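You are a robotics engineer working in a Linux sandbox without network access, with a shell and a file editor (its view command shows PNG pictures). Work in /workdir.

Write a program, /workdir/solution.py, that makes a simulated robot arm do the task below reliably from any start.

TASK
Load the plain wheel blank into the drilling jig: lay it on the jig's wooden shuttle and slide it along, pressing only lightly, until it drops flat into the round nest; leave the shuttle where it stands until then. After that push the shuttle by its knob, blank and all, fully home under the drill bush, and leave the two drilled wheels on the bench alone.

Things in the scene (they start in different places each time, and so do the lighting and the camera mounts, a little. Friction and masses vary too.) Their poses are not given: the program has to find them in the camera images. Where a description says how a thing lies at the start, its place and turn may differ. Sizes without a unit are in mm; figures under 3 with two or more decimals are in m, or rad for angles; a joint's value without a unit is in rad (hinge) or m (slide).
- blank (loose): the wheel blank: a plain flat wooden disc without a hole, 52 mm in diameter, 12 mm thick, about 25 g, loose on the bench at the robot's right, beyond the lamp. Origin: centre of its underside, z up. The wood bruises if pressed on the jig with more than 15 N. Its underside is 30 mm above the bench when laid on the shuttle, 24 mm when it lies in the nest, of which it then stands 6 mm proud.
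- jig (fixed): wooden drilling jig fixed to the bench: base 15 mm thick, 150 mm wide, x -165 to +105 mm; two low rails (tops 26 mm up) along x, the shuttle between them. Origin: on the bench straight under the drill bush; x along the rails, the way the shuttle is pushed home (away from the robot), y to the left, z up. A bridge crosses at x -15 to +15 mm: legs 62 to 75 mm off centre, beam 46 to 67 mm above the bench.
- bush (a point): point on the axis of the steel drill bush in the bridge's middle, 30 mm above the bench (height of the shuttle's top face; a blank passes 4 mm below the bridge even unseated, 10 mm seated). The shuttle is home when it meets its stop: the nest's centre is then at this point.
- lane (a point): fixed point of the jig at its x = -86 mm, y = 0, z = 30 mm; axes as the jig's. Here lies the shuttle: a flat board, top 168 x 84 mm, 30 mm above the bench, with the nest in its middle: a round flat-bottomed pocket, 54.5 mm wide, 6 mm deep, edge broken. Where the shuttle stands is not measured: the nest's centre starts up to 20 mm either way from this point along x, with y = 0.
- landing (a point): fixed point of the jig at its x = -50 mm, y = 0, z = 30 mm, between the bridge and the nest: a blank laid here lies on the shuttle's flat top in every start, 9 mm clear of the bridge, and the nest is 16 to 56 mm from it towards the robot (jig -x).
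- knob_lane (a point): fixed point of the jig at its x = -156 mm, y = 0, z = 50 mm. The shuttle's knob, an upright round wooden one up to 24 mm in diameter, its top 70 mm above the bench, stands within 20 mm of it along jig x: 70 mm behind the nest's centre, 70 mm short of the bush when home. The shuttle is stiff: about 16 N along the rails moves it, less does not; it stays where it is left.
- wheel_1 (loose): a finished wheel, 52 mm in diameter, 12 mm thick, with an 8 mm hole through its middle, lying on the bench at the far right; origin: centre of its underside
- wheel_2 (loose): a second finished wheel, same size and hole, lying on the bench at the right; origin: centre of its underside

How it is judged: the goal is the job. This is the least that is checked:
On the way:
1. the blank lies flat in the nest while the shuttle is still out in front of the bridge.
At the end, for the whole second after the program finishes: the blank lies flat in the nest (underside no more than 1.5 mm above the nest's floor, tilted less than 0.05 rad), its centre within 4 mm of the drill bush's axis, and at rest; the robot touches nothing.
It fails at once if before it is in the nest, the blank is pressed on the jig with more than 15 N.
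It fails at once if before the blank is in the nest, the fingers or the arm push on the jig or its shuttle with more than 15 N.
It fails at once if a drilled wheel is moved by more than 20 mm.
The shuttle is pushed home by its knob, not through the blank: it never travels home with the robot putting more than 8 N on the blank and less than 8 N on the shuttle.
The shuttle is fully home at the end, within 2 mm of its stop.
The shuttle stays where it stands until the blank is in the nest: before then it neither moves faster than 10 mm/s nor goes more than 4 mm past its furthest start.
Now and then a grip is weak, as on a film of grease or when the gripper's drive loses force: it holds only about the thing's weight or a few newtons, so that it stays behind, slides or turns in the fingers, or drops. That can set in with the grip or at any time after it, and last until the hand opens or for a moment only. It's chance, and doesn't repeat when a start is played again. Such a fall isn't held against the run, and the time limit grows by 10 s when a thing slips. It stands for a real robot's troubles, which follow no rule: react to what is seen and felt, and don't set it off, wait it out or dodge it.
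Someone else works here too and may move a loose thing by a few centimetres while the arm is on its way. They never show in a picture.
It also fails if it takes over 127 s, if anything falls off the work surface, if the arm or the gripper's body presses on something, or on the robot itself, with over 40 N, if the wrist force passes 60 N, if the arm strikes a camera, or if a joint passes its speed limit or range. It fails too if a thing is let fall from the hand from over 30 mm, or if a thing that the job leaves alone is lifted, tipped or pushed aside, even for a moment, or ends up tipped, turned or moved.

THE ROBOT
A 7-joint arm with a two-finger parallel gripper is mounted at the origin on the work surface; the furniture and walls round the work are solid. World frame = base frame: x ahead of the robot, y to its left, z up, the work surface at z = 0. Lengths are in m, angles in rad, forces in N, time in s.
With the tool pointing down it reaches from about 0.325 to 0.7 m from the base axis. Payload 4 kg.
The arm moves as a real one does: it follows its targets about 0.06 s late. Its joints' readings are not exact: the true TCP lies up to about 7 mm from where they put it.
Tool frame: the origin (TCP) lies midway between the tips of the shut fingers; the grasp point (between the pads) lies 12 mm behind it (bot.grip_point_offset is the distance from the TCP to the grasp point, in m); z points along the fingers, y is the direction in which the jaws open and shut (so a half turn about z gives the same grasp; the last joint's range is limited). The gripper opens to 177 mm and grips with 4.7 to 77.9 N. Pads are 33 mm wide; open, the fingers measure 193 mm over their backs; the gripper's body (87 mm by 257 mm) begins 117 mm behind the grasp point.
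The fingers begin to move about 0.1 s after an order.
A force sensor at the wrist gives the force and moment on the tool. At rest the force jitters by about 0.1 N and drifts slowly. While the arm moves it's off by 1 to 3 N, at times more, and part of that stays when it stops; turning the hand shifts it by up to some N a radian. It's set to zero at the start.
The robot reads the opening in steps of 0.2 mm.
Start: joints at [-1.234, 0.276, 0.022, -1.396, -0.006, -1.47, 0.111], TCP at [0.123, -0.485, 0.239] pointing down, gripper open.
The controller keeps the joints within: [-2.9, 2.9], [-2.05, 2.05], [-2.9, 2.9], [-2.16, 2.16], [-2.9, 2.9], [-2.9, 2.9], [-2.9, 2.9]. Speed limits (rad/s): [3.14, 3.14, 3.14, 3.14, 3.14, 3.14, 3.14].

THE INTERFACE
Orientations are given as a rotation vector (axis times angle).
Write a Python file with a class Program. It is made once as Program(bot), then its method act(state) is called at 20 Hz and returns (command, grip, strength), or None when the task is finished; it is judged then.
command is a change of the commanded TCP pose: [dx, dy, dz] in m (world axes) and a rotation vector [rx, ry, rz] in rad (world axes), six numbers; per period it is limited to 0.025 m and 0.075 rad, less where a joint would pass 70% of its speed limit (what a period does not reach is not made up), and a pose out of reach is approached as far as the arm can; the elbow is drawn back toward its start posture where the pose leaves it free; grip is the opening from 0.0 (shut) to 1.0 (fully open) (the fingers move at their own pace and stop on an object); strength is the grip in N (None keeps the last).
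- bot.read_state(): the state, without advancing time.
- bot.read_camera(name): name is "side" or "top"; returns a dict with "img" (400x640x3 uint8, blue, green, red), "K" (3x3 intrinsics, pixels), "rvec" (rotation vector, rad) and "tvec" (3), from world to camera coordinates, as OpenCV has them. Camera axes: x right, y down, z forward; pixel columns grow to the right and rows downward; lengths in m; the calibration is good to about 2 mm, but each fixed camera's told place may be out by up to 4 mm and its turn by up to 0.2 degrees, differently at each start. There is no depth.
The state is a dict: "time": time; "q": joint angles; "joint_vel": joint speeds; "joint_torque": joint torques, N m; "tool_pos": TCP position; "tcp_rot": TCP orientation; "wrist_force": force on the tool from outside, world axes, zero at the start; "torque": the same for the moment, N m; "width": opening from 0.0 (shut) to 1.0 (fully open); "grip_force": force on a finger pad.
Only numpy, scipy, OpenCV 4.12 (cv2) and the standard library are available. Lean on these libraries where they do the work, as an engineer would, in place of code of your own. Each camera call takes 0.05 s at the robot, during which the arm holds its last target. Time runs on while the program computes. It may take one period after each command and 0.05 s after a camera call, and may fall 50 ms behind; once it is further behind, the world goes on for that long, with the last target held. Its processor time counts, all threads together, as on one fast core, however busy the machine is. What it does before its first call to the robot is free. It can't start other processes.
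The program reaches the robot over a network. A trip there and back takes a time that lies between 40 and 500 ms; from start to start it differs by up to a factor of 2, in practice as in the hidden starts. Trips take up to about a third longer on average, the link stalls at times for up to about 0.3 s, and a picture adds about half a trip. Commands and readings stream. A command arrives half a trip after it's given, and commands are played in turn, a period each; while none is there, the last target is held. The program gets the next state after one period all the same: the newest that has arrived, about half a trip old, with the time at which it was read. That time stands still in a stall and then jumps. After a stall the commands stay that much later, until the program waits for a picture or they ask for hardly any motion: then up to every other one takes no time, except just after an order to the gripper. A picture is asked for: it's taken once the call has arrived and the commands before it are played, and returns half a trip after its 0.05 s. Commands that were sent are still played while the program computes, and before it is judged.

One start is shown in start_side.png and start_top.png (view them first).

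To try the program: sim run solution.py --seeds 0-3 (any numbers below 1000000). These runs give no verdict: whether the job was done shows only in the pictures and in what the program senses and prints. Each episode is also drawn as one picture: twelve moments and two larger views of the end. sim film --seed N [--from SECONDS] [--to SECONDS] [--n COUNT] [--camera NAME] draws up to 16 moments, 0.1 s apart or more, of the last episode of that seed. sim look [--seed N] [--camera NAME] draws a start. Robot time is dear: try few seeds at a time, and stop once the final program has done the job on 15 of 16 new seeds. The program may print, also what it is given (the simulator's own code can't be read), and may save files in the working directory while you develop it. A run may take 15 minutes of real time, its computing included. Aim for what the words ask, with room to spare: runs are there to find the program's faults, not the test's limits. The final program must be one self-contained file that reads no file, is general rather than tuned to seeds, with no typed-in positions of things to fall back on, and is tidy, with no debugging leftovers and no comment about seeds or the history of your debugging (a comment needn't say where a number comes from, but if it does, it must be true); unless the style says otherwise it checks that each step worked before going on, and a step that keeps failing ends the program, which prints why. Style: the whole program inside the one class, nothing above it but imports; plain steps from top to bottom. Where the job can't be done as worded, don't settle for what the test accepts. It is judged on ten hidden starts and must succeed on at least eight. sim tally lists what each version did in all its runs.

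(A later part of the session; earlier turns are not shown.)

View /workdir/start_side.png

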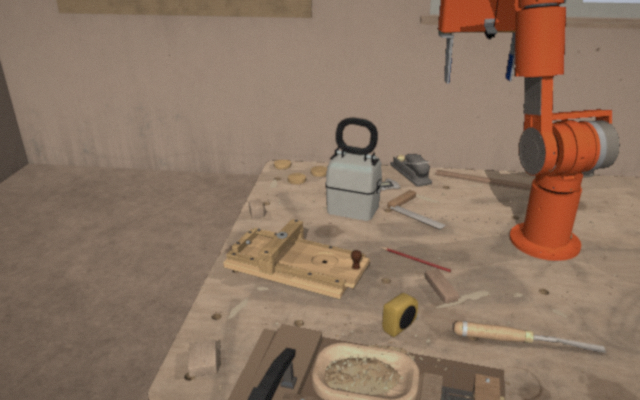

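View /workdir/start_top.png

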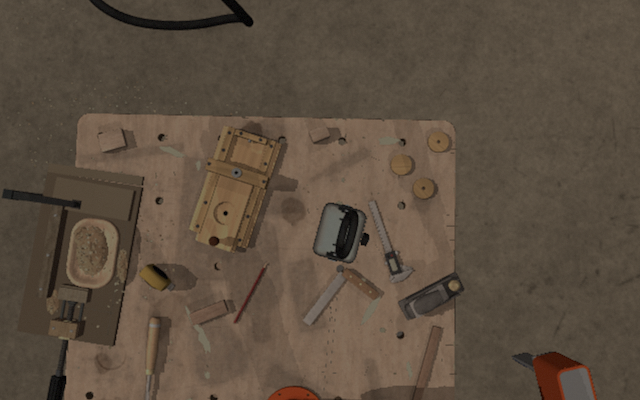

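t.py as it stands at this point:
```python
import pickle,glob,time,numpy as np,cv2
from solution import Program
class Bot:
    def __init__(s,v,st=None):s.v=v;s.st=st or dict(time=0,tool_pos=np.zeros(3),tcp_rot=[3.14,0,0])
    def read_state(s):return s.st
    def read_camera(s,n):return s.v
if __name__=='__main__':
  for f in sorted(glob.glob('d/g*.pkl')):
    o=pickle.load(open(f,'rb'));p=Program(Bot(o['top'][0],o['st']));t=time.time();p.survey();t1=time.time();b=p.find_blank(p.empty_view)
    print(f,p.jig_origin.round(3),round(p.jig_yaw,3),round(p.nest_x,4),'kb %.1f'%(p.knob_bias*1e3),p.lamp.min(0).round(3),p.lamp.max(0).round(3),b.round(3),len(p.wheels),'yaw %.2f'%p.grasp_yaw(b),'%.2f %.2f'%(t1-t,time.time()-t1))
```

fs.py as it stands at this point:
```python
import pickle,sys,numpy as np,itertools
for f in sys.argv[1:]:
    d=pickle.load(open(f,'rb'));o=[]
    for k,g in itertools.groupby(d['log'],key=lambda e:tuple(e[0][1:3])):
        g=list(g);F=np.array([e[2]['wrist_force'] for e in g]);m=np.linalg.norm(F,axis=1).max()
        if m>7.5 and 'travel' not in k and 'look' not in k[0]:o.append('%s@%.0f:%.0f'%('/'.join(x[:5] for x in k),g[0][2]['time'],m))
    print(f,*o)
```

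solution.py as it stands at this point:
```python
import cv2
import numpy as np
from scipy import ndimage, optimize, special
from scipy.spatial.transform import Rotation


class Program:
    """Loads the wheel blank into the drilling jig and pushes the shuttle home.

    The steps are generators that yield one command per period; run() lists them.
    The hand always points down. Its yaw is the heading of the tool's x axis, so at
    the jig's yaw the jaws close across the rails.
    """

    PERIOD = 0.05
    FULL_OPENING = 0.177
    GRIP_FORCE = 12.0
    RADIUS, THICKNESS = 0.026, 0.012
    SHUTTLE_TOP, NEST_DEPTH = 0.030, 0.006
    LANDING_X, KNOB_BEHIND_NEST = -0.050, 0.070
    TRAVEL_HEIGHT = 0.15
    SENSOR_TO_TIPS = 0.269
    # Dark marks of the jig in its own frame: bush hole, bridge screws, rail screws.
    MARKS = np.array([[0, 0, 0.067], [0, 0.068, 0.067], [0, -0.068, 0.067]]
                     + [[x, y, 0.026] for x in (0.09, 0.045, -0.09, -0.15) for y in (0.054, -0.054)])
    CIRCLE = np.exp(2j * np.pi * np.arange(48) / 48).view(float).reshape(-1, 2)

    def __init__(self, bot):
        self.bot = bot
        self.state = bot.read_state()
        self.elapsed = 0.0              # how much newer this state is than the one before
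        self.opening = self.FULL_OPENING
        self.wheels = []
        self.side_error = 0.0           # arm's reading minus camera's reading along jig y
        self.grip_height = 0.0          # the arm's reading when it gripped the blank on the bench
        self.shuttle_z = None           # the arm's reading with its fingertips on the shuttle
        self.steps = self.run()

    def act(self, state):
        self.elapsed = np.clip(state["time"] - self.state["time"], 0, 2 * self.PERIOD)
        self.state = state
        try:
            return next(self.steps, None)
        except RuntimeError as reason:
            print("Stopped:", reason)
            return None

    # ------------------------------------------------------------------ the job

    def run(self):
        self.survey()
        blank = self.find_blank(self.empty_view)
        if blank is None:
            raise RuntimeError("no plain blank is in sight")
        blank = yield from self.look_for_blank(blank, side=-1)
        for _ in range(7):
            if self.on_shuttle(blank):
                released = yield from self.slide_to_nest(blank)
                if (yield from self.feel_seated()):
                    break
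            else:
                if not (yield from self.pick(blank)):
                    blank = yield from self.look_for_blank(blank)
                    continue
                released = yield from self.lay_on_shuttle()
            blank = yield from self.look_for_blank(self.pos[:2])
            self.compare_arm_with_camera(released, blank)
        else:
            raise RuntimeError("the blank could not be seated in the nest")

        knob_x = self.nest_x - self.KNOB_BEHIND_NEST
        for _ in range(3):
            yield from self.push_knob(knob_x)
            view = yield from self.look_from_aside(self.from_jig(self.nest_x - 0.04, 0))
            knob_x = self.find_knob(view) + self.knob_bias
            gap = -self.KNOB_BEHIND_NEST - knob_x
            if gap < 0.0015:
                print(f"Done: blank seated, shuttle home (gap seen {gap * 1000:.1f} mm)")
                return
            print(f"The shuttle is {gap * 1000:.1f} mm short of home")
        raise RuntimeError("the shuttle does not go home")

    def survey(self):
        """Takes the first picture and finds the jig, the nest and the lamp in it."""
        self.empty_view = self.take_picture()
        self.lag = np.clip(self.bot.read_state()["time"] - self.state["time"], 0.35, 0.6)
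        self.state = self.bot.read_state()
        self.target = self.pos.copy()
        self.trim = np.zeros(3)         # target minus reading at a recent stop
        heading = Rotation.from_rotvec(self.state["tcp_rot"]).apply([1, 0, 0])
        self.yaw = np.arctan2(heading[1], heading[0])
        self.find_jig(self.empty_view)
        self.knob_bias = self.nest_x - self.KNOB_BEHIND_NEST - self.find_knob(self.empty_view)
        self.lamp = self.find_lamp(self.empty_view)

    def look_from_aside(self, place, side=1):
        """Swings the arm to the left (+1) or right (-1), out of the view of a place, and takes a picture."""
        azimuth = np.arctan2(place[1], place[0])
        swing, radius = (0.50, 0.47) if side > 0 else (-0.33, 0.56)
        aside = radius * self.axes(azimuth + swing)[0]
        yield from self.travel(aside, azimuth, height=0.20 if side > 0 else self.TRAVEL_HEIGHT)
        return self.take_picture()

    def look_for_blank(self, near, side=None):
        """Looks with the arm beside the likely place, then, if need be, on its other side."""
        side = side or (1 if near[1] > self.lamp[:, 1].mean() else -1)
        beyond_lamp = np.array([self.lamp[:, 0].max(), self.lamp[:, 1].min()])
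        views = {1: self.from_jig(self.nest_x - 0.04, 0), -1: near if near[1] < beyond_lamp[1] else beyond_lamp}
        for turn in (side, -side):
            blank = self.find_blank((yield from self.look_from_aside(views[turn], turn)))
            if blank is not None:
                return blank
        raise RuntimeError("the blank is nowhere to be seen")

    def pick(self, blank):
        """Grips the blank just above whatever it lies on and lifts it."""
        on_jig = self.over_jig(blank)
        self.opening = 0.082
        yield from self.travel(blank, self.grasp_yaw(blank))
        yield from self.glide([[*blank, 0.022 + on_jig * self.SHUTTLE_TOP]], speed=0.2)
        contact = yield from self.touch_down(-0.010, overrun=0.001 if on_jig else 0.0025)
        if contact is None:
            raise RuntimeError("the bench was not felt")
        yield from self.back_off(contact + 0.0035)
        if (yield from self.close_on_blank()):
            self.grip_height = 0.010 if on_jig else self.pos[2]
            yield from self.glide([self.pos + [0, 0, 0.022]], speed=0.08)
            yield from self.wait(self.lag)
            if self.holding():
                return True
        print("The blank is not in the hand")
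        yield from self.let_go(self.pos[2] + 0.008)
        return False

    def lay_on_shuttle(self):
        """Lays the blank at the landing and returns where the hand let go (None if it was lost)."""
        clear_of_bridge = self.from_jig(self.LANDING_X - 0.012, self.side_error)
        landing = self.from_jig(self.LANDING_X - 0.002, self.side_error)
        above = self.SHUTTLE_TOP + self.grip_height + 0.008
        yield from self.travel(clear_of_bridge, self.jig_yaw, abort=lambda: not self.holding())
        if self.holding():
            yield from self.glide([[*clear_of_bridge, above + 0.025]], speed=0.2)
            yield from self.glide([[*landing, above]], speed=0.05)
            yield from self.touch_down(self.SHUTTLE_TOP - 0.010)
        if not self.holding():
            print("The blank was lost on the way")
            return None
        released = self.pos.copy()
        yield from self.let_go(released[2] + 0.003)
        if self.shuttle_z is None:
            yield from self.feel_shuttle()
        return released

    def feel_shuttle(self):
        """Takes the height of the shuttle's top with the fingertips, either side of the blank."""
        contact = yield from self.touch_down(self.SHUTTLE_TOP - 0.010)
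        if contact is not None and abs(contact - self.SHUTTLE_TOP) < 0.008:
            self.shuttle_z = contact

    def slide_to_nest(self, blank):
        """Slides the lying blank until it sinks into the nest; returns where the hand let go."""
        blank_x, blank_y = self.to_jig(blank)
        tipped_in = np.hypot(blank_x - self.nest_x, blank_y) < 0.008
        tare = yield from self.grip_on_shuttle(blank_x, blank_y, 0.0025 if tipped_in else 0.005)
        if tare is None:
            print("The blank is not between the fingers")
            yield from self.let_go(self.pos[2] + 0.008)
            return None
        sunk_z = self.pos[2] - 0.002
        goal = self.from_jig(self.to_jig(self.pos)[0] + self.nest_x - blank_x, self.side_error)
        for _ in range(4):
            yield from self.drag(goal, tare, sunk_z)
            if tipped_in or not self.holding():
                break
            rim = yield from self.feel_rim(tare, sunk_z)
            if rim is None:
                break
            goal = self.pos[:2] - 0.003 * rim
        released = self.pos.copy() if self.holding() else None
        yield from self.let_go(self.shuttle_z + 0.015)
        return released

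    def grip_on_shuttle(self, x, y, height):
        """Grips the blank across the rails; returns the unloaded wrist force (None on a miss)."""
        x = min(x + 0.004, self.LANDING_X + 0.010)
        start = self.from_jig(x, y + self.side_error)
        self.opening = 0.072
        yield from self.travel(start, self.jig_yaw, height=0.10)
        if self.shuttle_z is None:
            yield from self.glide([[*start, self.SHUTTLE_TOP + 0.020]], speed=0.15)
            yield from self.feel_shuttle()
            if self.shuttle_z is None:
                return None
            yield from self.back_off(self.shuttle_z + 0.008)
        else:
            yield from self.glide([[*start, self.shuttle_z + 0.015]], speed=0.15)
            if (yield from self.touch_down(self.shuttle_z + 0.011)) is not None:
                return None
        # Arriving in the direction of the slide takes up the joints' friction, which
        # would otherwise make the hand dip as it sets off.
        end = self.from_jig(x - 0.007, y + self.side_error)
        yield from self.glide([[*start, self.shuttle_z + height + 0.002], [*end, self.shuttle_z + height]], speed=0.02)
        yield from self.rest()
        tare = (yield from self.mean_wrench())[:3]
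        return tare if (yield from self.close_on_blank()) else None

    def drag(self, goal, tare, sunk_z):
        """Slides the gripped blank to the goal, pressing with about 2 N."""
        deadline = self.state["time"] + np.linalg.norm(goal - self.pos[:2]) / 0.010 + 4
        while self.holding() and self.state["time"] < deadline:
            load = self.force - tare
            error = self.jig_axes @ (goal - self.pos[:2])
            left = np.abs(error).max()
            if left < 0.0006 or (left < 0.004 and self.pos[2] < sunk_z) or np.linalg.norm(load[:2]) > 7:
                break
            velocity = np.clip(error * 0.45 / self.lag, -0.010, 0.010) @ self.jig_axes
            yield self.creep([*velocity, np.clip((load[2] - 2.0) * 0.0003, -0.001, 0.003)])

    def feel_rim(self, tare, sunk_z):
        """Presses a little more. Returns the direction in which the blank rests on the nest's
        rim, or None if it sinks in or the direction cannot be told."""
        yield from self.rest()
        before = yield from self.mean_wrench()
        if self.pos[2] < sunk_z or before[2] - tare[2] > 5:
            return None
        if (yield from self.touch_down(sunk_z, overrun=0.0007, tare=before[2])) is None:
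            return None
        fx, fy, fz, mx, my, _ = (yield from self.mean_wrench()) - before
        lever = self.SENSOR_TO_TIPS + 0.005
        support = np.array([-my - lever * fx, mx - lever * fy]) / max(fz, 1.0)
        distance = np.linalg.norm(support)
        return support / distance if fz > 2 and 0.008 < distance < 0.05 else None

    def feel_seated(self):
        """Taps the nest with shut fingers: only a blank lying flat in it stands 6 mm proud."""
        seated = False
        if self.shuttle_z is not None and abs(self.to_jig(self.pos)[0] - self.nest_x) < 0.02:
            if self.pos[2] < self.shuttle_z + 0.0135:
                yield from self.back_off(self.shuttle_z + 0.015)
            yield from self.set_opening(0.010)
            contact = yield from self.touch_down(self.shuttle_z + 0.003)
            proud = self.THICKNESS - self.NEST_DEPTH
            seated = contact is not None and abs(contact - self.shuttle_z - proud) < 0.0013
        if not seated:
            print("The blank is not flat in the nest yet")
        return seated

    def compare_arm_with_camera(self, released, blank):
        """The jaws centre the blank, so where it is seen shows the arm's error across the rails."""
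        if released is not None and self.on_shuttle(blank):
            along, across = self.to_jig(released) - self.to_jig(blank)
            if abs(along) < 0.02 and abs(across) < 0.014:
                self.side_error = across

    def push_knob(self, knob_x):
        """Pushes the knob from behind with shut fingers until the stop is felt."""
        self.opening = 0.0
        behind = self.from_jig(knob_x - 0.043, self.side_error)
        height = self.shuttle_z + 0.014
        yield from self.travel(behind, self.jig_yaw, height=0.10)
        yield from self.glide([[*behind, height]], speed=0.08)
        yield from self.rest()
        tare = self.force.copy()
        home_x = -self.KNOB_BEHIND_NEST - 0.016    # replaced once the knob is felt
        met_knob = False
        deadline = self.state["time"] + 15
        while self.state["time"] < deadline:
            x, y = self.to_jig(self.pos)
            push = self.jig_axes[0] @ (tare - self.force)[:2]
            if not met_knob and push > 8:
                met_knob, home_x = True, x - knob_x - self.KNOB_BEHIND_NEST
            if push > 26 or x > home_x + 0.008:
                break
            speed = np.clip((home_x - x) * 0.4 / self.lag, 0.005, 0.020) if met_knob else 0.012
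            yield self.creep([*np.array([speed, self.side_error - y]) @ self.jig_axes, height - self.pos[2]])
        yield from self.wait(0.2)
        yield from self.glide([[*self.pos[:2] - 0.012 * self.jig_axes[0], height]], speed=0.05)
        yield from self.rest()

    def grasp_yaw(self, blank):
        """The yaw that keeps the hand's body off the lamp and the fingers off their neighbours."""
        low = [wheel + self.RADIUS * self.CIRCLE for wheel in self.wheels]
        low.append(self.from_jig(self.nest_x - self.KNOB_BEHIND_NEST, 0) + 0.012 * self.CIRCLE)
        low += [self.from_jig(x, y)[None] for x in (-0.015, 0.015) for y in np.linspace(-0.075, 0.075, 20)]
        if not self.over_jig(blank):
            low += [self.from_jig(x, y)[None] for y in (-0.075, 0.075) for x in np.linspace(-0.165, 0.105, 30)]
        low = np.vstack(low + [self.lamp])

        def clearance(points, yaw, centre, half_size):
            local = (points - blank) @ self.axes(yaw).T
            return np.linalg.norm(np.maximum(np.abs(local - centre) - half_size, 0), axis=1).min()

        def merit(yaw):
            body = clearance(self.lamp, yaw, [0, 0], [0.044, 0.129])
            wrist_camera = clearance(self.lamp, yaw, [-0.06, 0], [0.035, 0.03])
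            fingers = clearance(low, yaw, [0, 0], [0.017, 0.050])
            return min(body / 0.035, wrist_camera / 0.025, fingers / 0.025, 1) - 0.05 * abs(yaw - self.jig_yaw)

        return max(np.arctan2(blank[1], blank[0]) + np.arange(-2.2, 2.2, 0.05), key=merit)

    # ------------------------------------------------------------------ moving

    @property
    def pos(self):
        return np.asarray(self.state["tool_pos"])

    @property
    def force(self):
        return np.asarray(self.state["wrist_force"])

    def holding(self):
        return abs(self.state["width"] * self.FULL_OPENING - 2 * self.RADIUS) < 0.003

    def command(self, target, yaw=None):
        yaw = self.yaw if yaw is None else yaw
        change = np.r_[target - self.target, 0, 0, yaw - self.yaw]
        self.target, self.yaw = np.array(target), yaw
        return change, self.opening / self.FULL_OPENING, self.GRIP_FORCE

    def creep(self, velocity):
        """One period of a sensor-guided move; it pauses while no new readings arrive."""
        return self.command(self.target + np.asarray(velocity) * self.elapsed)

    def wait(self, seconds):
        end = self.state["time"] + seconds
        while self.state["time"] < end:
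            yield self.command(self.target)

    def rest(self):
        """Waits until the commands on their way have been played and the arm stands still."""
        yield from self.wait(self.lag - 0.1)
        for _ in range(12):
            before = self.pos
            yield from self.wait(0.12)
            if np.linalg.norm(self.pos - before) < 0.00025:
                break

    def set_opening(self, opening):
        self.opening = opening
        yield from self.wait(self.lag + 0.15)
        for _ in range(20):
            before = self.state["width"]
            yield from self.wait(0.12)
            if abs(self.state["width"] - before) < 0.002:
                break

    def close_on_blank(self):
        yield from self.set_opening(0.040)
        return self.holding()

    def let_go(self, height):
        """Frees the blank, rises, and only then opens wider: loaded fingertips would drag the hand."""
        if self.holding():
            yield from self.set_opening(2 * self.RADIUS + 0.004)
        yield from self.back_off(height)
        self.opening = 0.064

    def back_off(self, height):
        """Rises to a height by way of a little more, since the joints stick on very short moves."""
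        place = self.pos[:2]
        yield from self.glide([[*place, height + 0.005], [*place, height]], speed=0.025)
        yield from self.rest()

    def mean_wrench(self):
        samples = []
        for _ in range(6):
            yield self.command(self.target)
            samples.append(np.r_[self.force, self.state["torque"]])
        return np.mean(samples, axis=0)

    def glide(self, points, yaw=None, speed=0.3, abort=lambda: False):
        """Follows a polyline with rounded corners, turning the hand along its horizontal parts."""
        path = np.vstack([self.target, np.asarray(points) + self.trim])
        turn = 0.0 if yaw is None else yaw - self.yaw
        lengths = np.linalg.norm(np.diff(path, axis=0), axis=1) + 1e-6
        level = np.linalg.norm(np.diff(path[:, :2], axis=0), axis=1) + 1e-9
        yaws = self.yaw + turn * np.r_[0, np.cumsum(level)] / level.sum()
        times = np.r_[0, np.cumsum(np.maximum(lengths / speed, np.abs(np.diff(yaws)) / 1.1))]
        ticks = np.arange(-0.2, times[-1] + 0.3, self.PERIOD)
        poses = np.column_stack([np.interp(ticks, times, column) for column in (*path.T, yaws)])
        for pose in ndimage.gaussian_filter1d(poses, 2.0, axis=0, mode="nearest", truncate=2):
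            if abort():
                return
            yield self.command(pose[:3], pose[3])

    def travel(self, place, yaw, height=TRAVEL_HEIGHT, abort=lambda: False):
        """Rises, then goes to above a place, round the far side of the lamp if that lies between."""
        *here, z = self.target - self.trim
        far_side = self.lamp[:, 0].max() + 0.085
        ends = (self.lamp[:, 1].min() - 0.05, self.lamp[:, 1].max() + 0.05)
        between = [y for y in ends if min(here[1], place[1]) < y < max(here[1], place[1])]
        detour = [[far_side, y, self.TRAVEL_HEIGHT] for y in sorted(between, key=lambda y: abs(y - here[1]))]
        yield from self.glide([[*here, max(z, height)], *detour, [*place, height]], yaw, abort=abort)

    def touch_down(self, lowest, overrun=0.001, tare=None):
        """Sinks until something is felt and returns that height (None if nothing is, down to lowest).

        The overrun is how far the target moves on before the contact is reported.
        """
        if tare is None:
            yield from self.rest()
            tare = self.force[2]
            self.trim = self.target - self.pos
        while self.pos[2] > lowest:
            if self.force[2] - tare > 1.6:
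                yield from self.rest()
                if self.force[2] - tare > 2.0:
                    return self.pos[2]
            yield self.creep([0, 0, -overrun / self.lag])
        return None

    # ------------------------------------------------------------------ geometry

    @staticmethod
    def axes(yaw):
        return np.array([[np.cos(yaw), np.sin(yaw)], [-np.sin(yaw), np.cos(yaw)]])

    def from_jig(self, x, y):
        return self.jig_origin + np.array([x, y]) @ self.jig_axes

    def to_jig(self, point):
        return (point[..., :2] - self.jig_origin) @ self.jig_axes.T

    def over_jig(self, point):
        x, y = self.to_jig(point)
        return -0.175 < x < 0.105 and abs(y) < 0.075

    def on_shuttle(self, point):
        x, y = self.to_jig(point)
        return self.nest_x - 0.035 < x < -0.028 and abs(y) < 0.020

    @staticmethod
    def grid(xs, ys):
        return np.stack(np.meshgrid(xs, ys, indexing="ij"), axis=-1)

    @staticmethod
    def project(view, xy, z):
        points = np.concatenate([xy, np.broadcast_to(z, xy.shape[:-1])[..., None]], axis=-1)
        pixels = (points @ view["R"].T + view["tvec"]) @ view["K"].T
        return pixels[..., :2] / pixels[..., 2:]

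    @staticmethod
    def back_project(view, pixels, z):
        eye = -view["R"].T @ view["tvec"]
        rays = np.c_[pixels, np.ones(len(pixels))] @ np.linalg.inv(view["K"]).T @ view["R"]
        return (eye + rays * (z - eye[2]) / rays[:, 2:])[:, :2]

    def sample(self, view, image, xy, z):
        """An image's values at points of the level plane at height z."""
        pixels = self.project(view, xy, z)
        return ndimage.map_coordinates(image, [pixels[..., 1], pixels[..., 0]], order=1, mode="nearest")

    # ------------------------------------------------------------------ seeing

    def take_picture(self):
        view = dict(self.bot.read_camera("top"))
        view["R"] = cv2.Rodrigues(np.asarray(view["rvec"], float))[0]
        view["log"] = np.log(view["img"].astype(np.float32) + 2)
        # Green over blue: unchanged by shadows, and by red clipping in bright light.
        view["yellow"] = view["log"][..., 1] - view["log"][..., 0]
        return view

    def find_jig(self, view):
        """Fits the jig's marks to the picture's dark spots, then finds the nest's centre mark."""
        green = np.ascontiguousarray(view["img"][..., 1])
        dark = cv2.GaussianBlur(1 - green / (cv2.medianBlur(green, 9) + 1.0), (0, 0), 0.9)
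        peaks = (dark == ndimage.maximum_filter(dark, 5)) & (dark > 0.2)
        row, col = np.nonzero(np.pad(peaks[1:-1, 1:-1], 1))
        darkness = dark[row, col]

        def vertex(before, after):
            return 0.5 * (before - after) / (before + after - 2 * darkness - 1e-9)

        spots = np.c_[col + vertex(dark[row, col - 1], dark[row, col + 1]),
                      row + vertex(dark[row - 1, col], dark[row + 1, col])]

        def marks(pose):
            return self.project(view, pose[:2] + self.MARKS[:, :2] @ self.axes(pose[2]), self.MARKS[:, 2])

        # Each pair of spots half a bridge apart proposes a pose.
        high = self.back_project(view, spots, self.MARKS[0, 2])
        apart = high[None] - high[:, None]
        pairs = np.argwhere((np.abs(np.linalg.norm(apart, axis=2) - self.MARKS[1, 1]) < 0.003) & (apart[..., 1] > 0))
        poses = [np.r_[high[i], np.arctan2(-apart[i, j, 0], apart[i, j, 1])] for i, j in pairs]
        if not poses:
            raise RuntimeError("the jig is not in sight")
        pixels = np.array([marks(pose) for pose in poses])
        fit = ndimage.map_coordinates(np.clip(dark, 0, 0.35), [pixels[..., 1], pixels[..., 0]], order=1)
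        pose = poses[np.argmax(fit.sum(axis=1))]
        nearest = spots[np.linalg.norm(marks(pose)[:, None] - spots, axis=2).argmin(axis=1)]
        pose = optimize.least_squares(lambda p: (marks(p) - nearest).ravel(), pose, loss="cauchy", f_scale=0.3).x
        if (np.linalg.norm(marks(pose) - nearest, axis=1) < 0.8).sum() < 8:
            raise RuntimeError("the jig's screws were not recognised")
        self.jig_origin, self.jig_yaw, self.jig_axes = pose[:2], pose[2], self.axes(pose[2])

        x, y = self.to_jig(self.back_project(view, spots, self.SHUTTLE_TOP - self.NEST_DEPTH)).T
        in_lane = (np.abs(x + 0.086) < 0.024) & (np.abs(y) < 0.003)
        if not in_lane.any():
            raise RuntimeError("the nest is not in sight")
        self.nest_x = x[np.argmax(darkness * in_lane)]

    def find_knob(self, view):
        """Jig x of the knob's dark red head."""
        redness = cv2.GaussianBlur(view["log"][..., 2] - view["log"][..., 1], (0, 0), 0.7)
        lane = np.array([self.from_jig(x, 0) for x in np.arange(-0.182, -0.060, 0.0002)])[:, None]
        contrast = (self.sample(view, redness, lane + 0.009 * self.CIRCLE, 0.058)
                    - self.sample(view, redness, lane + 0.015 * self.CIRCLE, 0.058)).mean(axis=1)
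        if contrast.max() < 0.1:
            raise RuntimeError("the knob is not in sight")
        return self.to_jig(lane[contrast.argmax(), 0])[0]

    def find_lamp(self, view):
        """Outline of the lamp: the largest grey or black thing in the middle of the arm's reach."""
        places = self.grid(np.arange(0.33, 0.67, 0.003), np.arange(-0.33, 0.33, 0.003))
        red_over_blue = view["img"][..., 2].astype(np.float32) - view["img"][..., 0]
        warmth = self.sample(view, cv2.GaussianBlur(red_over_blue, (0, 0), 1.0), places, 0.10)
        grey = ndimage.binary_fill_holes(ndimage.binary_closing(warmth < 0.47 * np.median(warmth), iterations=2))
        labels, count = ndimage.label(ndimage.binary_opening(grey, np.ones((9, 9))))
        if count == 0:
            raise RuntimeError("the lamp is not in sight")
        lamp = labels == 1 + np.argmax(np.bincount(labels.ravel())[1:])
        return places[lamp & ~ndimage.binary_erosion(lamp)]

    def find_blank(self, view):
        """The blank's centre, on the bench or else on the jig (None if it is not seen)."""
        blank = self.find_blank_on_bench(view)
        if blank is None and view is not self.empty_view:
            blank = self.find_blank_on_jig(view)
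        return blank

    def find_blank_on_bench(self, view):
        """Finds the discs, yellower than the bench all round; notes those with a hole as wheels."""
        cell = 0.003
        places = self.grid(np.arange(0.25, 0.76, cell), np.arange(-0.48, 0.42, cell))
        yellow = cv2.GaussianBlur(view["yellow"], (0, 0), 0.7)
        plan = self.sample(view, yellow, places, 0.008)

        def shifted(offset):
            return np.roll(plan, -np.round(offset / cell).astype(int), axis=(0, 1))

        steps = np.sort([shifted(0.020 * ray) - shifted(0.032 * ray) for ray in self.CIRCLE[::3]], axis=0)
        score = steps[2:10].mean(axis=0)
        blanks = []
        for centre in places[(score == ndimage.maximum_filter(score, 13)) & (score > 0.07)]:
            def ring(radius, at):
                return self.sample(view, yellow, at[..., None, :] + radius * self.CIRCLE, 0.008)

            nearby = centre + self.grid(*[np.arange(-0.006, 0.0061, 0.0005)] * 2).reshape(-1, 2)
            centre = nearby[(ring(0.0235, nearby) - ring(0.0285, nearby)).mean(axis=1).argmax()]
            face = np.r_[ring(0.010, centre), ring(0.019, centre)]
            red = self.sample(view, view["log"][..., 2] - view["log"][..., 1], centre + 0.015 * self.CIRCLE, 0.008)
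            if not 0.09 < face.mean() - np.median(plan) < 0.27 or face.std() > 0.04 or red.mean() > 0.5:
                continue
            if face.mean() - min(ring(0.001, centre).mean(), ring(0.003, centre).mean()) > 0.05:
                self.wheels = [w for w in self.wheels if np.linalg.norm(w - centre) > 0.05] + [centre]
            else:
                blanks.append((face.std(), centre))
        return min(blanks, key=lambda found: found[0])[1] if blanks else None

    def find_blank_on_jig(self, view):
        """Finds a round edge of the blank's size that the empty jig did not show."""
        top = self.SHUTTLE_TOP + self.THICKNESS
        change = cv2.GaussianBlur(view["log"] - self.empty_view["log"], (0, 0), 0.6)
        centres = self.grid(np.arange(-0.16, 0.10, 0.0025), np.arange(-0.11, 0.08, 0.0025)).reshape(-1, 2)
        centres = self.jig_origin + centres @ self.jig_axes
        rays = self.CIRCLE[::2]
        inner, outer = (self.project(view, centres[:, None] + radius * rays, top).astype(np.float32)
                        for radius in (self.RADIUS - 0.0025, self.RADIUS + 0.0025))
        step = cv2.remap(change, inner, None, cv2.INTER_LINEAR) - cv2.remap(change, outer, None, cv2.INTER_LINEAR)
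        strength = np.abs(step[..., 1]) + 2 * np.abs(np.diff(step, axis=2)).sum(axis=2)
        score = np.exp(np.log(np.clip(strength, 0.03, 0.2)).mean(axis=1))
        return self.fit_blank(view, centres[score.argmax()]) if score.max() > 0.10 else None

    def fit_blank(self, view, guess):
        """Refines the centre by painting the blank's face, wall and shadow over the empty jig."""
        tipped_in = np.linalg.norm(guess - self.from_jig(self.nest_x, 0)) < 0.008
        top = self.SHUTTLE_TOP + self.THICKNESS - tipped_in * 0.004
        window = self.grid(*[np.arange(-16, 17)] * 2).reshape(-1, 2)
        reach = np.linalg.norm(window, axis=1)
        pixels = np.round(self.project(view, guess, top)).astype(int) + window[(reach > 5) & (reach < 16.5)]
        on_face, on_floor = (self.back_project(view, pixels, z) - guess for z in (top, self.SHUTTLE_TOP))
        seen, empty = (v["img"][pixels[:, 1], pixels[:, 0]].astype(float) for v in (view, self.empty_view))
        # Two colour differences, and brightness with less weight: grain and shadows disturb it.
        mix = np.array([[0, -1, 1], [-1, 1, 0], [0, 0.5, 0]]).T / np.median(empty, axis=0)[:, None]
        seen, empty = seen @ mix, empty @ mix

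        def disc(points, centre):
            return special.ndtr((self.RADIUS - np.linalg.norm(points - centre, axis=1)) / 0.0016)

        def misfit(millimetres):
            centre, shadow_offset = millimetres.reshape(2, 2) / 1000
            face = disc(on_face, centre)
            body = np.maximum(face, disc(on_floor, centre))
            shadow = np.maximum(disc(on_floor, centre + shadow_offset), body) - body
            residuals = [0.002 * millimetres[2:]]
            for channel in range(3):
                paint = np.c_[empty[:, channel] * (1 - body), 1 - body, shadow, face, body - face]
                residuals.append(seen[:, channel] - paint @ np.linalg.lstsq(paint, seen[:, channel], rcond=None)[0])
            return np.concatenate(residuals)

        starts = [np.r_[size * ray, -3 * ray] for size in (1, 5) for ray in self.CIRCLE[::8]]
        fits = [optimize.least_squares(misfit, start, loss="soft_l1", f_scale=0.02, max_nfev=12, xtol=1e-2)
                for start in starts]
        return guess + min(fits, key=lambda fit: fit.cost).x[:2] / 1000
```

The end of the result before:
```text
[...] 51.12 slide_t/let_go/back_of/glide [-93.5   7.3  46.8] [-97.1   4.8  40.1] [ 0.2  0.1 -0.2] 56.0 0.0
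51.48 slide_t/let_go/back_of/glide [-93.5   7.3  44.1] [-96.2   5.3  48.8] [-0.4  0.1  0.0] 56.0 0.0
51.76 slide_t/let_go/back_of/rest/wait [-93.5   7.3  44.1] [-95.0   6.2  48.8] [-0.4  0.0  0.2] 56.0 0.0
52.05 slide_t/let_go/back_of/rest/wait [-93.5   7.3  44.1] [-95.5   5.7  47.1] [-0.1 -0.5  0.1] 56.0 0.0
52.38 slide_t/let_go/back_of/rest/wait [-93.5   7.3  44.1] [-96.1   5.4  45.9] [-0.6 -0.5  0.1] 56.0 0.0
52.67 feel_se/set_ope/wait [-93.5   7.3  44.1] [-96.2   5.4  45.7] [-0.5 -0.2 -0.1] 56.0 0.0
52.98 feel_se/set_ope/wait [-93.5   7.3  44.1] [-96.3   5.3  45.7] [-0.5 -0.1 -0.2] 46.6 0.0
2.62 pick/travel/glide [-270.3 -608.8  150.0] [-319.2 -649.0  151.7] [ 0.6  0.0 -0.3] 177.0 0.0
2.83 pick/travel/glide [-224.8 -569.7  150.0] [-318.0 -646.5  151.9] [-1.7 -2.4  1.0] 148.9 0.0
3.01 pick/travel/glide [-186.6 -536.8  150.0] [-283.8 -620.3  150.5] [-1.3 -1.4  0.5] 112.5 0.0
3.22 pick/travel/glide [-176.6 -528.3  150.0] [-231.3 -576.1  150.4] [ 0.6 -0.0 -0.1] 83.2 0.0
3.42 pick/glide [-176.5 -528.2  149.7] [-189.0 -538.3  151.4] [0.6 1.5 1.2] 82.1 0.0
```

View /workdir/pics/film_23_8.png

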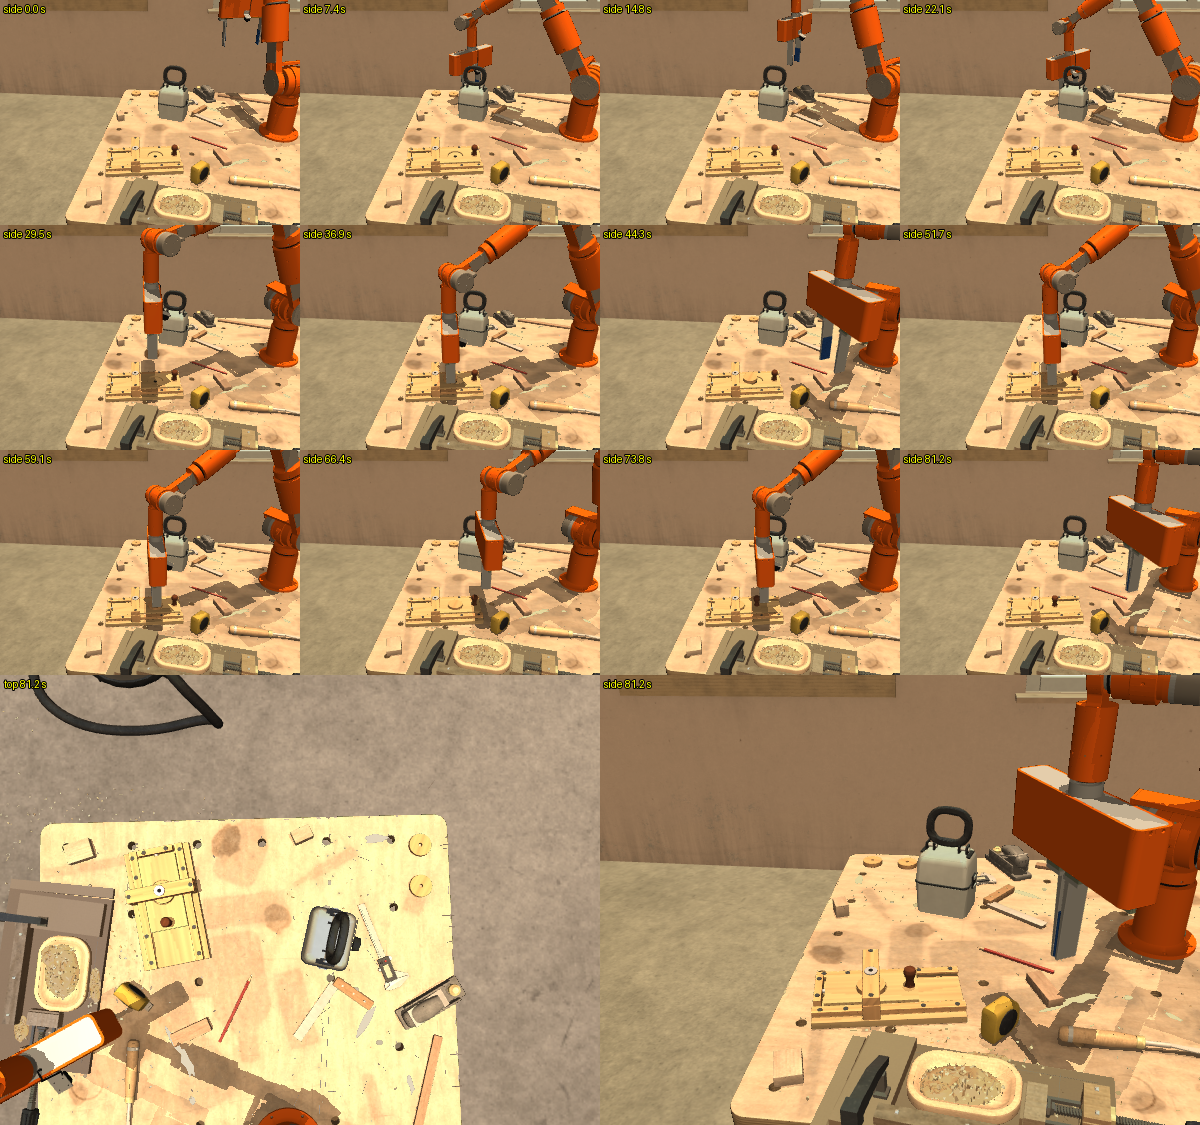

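```bash
cd /workdir; python3 - <<'E'
s=open('solution.py').read()
def sub(a,b,new):
    global s
    i=s.index(a);j=s.index(b,i) if b else len(s);s=s[:i]+new+s[j:]
def rep(a,b):
    global s
    assert a in s,a
    s=s.replace(a,b)
rep("    GRIP_FORCE = 12.0\n","    CARRY_GRIP, SLIDE_GRIP = 6.0, 12.0\n")
rep("self.opening / self.FULL_OPENING, self.GRIP_FORCE","self.opening / self.FULL_OPENING, self.strength")
rep("        self.wheels = []\n","        self.strength = self.CARRY_GRIP\n        self.wheels = []\n")
rep("    def close_on_blank(self):\n","    def close_on_blank(self, strength):\n        self.strength = strength\n")
rep("return tare if (yield from self.close_on_blank())","return tare if (yield from self.close_on_blank(self.SLIDE_GRIP))")
sub('        on_jig = self.over_jig(blank)\n','            yield from self.glide([self.pos + [0, 0, 0.022]]','''        on_jig, near_jig = self.over_jig(blank), self.over_jig(blank, margin=0.055)
        self.opening = 0.082
        yield from self.travel(blank, self.grasp_yaw(blank))
        yield from self.glide([[*blank, 0.050 if on_jig else 0.034 if near_jig else 0.022]], speed=0.2)
        contact = yield from self.touch_down(-0.010, overrun=0.0012 if near_jig else 0.0025)
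        if contact is None:
            raise RuntimeError("the bench was not felt")
        yield from self.back_off(contact + 0.0035)
        # A narrower reading than the blank's diameter means it is caught by the pads' edges only.
        if (yield from self.close_on_blank(self.CARRY_GRIP)) and self.gap > 2 * self.RADIUS - 0.0013:
            self.grip_height = min(self.pos[2], 0.010)
''')
sub('        """Lays the blank at the landing','        if not self.holding():\n            print("The blank was lost','''        """Lays the blank between nest and bridge; returns where the hand let go (None if it was lost)."""
        knob_face_x = self.nest_x - self.KNOB_BEHIND_NEST + self.KNOB_RADIUS
        midway = self.from_jig((knob_face_x - self.BRIDGE_HALF_WIDTH) / 2, self.side_error)
        landing = self.from_jig(min(self.LANDING_X - 0.002, self.nest_x + 0.032), self.side_error)
        above = self.SHUTTLE_TOP + self.grip_height + 0.008
        yield from self.travel(midway, self.jig_yaw, abort=lambda: not self.holding())
        if self.holding():
            yield from self.glide([[*midway, above + 0.02]], speed=0.2)
            yield from self.glide([[*midway, above]], speed=0.04)
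            yield from self.rest()
            tare = self.force.copy()

            def at_bridge():    # possible if the blank sits far forward in the fingers
                return self.jig_axes[0] @ (tare - self.force)[:2] > 3

            yield from self.glide([[*landing, above]], speed=0.011, abort=at_bridge)
            if at_bridge():
                yield from self.glide([[*self.pos[:2] - 0.006 * self.jig_axes[0], above]], speed=0.05)
            yield from self.touch_down(self.SHUTTLE_TOP - 0.010)
''')
rep("    LANDING_X, KNOB_BEHIND_NEST = -0.050, 0.070\n","    LANDING_X, BRIDGE_HALF_WIDTH = -0.050, 0.015\n    KNOB_BEHIND_NEST, KNOB_RADIUS = 0.070, 0.012\n")
rep("+ 0.012 * self.CIRCLE)","+ self.KNOB_RADIUS * self.CIRCLE)")
sub('    def holding(self)','    def command','''    @property
    def gap(self):
        return self.state["width"] * self.FULL_OPENING

    def holding(self):
        return abs(self.gap - 2 * self.RADIUS) < 0.003

''')
sub('            push = self.jig_axes[0] @ (tare','        yield from self.glide([[*self.pos[:2] - 0.012','''            load = self.force - tare
            push = -self.jig_axes[0] @ load[:2]
            if not met_knob and push > 8:
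                met_knob, home_x = True, x - knob_x - self.KNOB_BEHIND_NEST
            if push > (22 if home_x - x < 0.003 else 28) or x > home_x + 0.008:
                break
            if met_knob:    # the pads cling to the knob, so give way to any load up or down
                speed = np.clip((home_x - x) * 0.4 / self.lag, 0.005, 0.020)
                yield self.creep([*speed * self.jig_axes[0], 0.00015 * load[2] + 0.5 * (height - self.pos[2])])
            else:
                yield self.creep([*np.array([0.012, self.side_error - y]) @ self.jig_axes, height - self.pos[2]])
        yield from self.wait(0.2)
''')
rep("self.lamp[:, 0].max() + 0.085","self.lamp[:, 0].max() + 0.10")
rep('''    def over_jig(self, point):
        x, y = self.to_jig(point)
        return -0.175 < x < 0.105 and abs(y) < 0.075''','''    def over_jig(self, point, margin=0.0):
        x, y = self.to_jig(point)
        return -0.175 - margin < x < 0.105 + margin and abs(y) < 0.075 + margin''')
sub('        def merit(yaw)','    # ------------------------------------------------------------------ moving','''        def room(yaw):
            body = clearance(self.lamp, yaw, [0, 0], [0.044, 0.129])
            wrist_camera = clearance(self.lamp, yaw, [-0.06, 0], [0.035, 0.03])
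            fingers = clearance(low, yaw, [0, 0], [0.017, 0.050])
            return min(body / 0.035, wrist_camera / 0.025, fingers / 0.025, 1)

        yaws = [yaw for yaw in np.arctan2(blank[1], blank[0]) + np.arange(-2.4, 2.4, 0.05) if room(yaw) > 0]
        if not yaws:
            raise RuntimeError("there is no room for the hand round the blank")
        return max(yaws, key=lambda yaw: room(yaw) - 0.05 * abs(yaw - self.jig_yaw))

''')
open('solution.py','w').write(s)
E
python3 t.py | cut -c1-20,85-; rm d/r_*; python3 mkdev.py;  sim run dev.py --seeds 20-27 | grep -v "^       blank (array(\[ 0.[0-9 ]*, -"; python3 fs.py d/r_*
```

```text
d/g0_866.pkl [0.569 0.664 -0.215] 2 yaw -0.31 0.10 0.08
d/g0_867.pkl [0.597 543 -0.236] 2 yaw 1.54 0.10 0.09
d/g1_1013.pkl [0.594 0.664 -0.222] 2 yaw 0.13 0.10 0.08
d/g1_1016.pkl [0.545591 -0.192] 2 yaw 2.03 0.08 0.08
d/g1_947.pkl [0.596 .627 -0.143] 2 yaw -0.82 0.09 0.08
d/g1_949.pkl [0.541 .633 -0.1  ] 2 yaw -0.01 0.08 0.10
d/g1_950.pkl [0.537 0.591 -0.164] 2 yaw 2.08 0.07 0.07
d/g1_952.pkl [0.588 .639 -0.121] 2 yaw -0.14 0.08 0.07
d/g1_980.pkl [0.596 .647 -0.271] 2 yaw 1.00 0.08 0.09
d/g1_983.pkl [0.599 .522 -0.255] 2 yaw 1.45 0.09 0.08
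d/g1_986.pkl [0.564 8  -0.284] 2 yaw -0.74 0.09 0.09
d/g1_989.pkl [0.533 608 -0.129] 2 yaw 0.44 0.08 0.08
seed 20: ran (75.73 s, 0.33 s of it while the program computed)
  peaks (forces smoothed over 0.04 s; joint_speed as a share of its limit): {'wrist_N': 25.82, 'joint_speed': 0.24}; upsets: ['blank was moved 26 mm at 2.0 s']
  printed:
    0.0 ['look_for_blank'] [-498.8 -699.4] 236.9 side 0.0 sz None w 177.0
    2.0 ['pick'] [-213.3 -587.3] 156.4 side 0.0 sz None w 177.0
    13.6 ['lay_on_shuttle'] [ -42.8 -449.6] 25.0 side 0.0 sz None w 51.6
    31.9 ['look_for_blank'] [-57.5  -0.1] 29.3 side 0.0 sz 29.3 w 64.1
       blank (array([0.5637, 0.212 ]), array([-51.1, -10.4])) nest -89.5 wheels [[0.548, -0.358], [0.674, -0.321]] cpu 0.58
    34.4 ['slide_to_nest'] [-310.8  156.5] 196.3 side 10.3 sz 29.3 w 64.1
       rim None [-92.   10.4] dz -2.4
    53.0 ['feel_seated'] [-92.   10.6] 44.8 side 10.3 sz 29.3 w 56.0
    58.5 ['push_knob'] [-92.   10.4] 35.2 side 10.3 sz 29.3 w 9.9
    71.5 ['look_from_aside'] [-105.6    9.9] 43.3 side 10.3 sz 29.3 w 0.6
    Done: blank seated, shuttle home (gap seen -0.3 mm)
    73.9 [] [-313.8  155. ] 198.8 side 10.3 sz 29.3 w 0.6
    /workdir/d/r_614_223.pkl lag 0.35
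seed 21: ran (81.04 s, 0.33 s of it while the program computed)
  peaks (forces smoothed over 0.04 s; joint_speed as a share of its limit): {'wrist_N': 27.49, 'joint_speed': 0.32}
  printed:
    0.0 ['look_for_blank'] [-245.4 -761. ] 236.9 side 0.0 sz None w 177.0
    2.2 ['pick'] [ -11.  -569.1] 165.0 side 0.0 sz None w 177.0
    15.7 ['lay_on_shuttle'] [ 225.6 -372.4] 24.8 side 0.0 sz None w 51.6
    36.5 ['look_for_blank'] [-52.    0.2] 29.4 side 0.0 sz 29.4 w 64.1
       blank (array([0.5034, 0.2059]), array([-47. ,  -0.6])) nest -81.1 wheels [[0.578, -0.34], [0.673, -0.333]] cpu 0.55
    38.6 ['slide_to_nest'] [-275.8   97.3] 199.3 side 0.6 sz 29.4 w 64.1
       rim None [-84.5   0.6] dz -2.1
    58.1 ['feel_seated'] [-84.3   0.8] 45.6 side 0.6 sz 29.4 w 56.0
    64.8 ['push_knob'] [-84.4   0.9] 35.3 side 0.6 sz 29.4 w 9.9
    77.0 ['look_from_aside'] [-111.    1.] 43.4 side 0.6 sz 29.4 w 0.6
    Done: blank seated, shuttle home (gap seen 1.1 mm)
    78.8 [] [-250.1   77.1] 201.0 side 0.6 sz 29.4 w 0.6
    /workdir/d/r_549_194.pkl lag 0.3917
seed 22: ran (74.7 s, 0.33 s of it while the program computed)
  peaks (forces smoothed over 0.04 s; joint_speed as a share of its limit): {'wrist_N': 26.29, 'joint_speed': 0.24}
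  printed:
    0.0 ['look_for_blank'] [-533.3 -659.7] 236.9 side 0.0 sz None w 177.0
    1.9 ['pick'] [-260.  -590.7] 155.5 side 0.0 sz None w 177.0
    13.5 ['lay_on_shuttle'] [ -81.5 -482.2] 24.1 side 0.0 sz None w 51.6
    32.2 ['look_for_blank'] [-56.4   0.7] 29.3 side 0.0 sz 29.3 w 64.1
       blank (array([0.5477, 0.2103]), array([-50.1,  -7.4])) nest -87.7 wheels [[0.464, -0.286], [0.663, -0.321]] cpu 0.63
    34.3 ['slide_to_nest'] [-289.5  173.5] 199.0 side 7.4 sz 29.3 w 64.1
       rim None [-90.6   7.4] dz -2.1
    52.5 ['feel_seated'] [-90.6   7.5] 45.2 side 7.4 sz 29.3 w 56.0
    58.1 ['push_knob'] [-90.5   7.4] 35.2 side 7.4 sz 29.3 w 9.9
    71.0 ['look_from_aside'] [-106.9    7.2] 43.3 side 7.4 sz 29.3 w 0.6
    Done: blank seated, shuttle home (gap seen 0.5 mm)
    72.9 [] [-285.1  168.6] 201.5 side 7.4 sz 29.3 w 0.6
    /workdir/d/r_596_222.pkl lag 0.35
seed 23: ran (89.33 s, 0.38 s of it while the program computed)
  peaks (forces smoothed over 0.04 s; joint_speed as a share of its limit): {'wrist_N': 27.09, 'joint_speed': 0.35}; upsets: ['blank was moved 27 mm at 3.2 s']
  printed:
    0.0 ['look_for_blank'] [-241.9 -789.5] 236.9 side 0.0 sz None w 177.0
    2.1 ['pick'] [  11.7 -592. ] 158.6 side 0.0 sz None w 177.0
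    The blank is not in the hand
    14.6 ['look_for_blank'] [ 223.7 -417.7] 22.8 side 0.0 sz None w 40.0
    16.4 ['pick'] [  60.6 -557. ] 150.3 side 0.0 sz None w 64.1
    28.1 ['lay_on_shuttle'] [ 242.1 -394.3] 24.0 side 0.0 sz None w 51.6
    47.0 ['look_for_blank'] [-52.5  -0.1] 29.4 side 0.0 sz 29.4 w 64.1
       blank (array([0.4961, 0.2328]), array([-47.2,  -7.2])) nest -79.9 wheels [[0.602, -0.319], [0.693, -0.339]] cpu 0.67
    49.1 ['slide_to_nest'] [-310.4   90.7] 199.2 side 7.2 sz 29.4 w 64.1
       rim None [-82.8   7.3] dz -2.1
    67.8 ['feel_seated'] [-82.8   7.3] 44.6 side 7.2 sz 29.4 w 56.0
    73.5 ['push_knob'] [-82.7   7.2] 35.3 side 7.2 sz 29.4 w 9.9
    85.5 ['look_from_aside'] [-111.9    7.7] 43.4 side 7.2 sz 29.4 w 0.6
    Done: blank seated, shuttle home (gap seen 0.1 mm)
    87.4 [] [-303.8   86.7] 201.4 side 7.2 sz 29.4 w 0.6
    /workdir/d/r_543_228.pkl lag 0.35
seed 24: ran (24.42 s, 0.13 s of it while the program computed)
  peaks (forces smoothed over 0.04 s; joint_speed as a share of its limit): {'wrist_N': 18.32, 'joint_speed': 0.44}; upsets: ['blank was moved 35 mm at 3.9 s']
  printed:
    0.0 ['look_for_blank'] [-419.2 -688.2] 236.9 side 0.0 sz None w 177.0
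    2.3 ['pick'] [-159.8 -563.3] 170.3 side 0.0 sz None w 177.0
    The blank is not in the hand
    19.1 ['look_for_blank'] [  45.6 -306.7] 10.9 side 0.0 sz None w 40.0
    Stopped: there is no room for the hand round the blank
    22.1 [] [ -48.7 -503.6] 149.1 side 0.0 sz None w 64.1
    /workdir/d/r_540_207.pkl lag 0.4167
seed 25: ran (4.08 s, 0.07 s of it while the program computed)
  peaks (forces smoothed over 0.04 s; joint_speed as a share of its limit): {'wrist_N': 3.07, 'joint_speed': 0.14}
  printed:
    0.0 ['look_for_blank'] [-339.6 -720.8] 236.9 side 0.0 sz None w 177.0
    Stopped: there is no room for the hand round the blank
    2.1 [] [ -50.3 -552.9] 158.4 side 0.0 sz None w 177.0
    /workdir/d/r_519_209.pkl lag 0.35
seed 26: ran (87.03 s, 0.07 s of it while the program computed)
  peaks (forces smoothed over 0.04 s; joint_speed as a share of its limit): {'wrist_N': 26.83, 'joint_speed': 0.25}
  printed:
    0.0 ['look_for_blank'] [-530.2 -526.9] 236.9 side 0.0 sz None w 177.0
    2.2 ['pick'] [-251.1 -442.3] 165.3 side 0.0 sz None w 177.0
    14.8 ['lay_on_shuttle'] [ -31.9 -313.6] 25.2 side 0.0 sz None w 51.6
    34.4 ['look_for_blank'] [-51.9   0.5] 29.3 side 0.0 sz 29.3 w 64.1
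       blank (array([0.5405, 0.1025]), array([-44.1,   1.1])) nest -73.7 wheels [[0.51, -0.251], [0.616, -0.308]] cpu 0.09
    36.4 ['slide_to_nest'] [-165.3  172.5] 198.5 side -1.3 sz 29.3 w 64.1
       rim [ 0.26 -0.97] [-76.4  -1.2] dz -0.3
       rim [0.24 0.97] [-77.7   2.9] dz -1.7
       rim None [-77.6   1.6] dz -1.9
    64.2 ['feel_seated'] [-80.2  -0.9] 44.9 side -1.3 sz 29.3 w 56.0
    70.4 ['push_knob'] [-80.2  -0.8] 35.3 side -1.3 sz 29.3 w 9.9
    83.1 ['look_from_aside'] [-103.1   -1.2] 43.3 side -1.3 sz 29.3 w 0.6
    Done: blank seated, shuttle home (gap seen 0.3 mm)
    85.0 [] [-179.5  180.5] 201.2 side -1.3 sz 29.3 w 0.6
    /workdir/d/r_584_107.pkl lag 0.3917
seed 27: ran (74.44 s, 0.3 s of it while the program computed)
  peaks (forces smoothed over 0.04 s; joint_speed as a share of its limit): {'wrist_N': 27.44, 'joint_speed': 0.24}; upsets: ['blank was moved 32 mm at 2.1 s']
  printed:
    0.0 ['look_for_blank'] [-379.3 -725.4] 236.9 side 0.0 sz None w 177.0
    1.9 ['pick'] [-157.5 -623.2] 164.3 side 0.0 sz None w 177.0
    14.2 ['lay_on_shuttle'] [  53.7 -475.7] 24.9 side 0.0 sz None w 51.6
    33.1 ['look_for_blank'] [-52.8   0.7] 29.3 side 0.0 sz 29.3 w 64.1
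       blank (array([0.5324, 0.1964]), array([-46.4,  -6.8])) nest -68.3 wheels [[0.454, -0.338], [0.681, -0.338]] cpu 0.52
    35.2 ['slide_to_nest'] [-282.3  127.2] 199.0 side 6.8 sz 29.3 w 64.1
       rim None [-71.3   6.5] dz -2.1
    53.1 ['feel_seated'] [-71.3   6.6] 44.6 side 6.8 sz 29.3 w 56.0
    58.7 ['push_knob'] [-71.3   6.5] 35.2 side 6.8 sz 29.3 w 9.9
    70.6 ['look_from_aside'] [-110.     6.9] 43.4 side 6.8 sz 29.3 w 0.6
    Done: blank seated, shuttle home (gap seen -0.1 mm)
    72.5 [] [-279.3  122.1] 201.4 side 6.8 sz 29.3 w 0.6
    /workdir/d/r_579_198.pkl lag 0.35
seed 20 drawn, picture: /workdir/pics/film_31_20.png
seed 21 drawn, picture: /workdir/pics/film_31_21.png
seed 22 drawn, picture: /workdir/pics/film_31_22.png
seed 23 drawn, picture: /workdir/pics/film_31_23.png
seed 24 drawn, picture: /workdir/pics/film_31_24.png
seed 25 drawn, picture: /workdir/pics/film_31_25.png
seed 26 drawn, picture: /workdir/pics/film_31_26.png
seed 27 drawn, picture: /workdir/pics/film_31_27.png
8 run
d/r_519_209.pkl
d/r_540_207.pkl pick/touch@7:16 pick/back_@14:19
d/r_543_228.pkl pick/touch@5:11 pick/back_@9:15 pick/touch@20:10 pick/back_@24:10 lay_o/feel_@44:8 push_@76:23 push_/wait@84:25 push_/glide@84:28
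d/r_549_194.pkl pick/touch@5:11 pick/back_@12:11 lay_o/touch@25:8 lay_o/let_g@29:9 lay_o/feel_@33:8 slide/grip_@39:10 feel_/touch@59:9 push_@68:22 push_/wait@75:24 push_/glide@75:28
d/r_579_198.pkl pick/touch@5:12 pick/back_@11:16 feel_/touch@54:8 push_@62:23 push_/wait@69:25 push_/glide@69:27
d/r_584_107.pkl pick/touch@5:15 pick/back_@11:15 lay_o/touch@22:8 lay_o/let_g@27:8 lay_o/feel_@30:8 slide/feel_@58:9 slide/let_g@61:9 feel_/touch@65:8 push_/glide@71:10 push_@73:23 push_/wait@81:24 push_/glide@82:27
d/r_596_222.pkl pick/touch@5:15 pick/back_@10:18 push_@61:23 push_/wait@69:25 push_/glide@69:26
d/r_614_223.pkl pick/touch@5:12 pick/back_@10:12 push_@61:22 push_/wait@70:25 push_/glide@70:26
```

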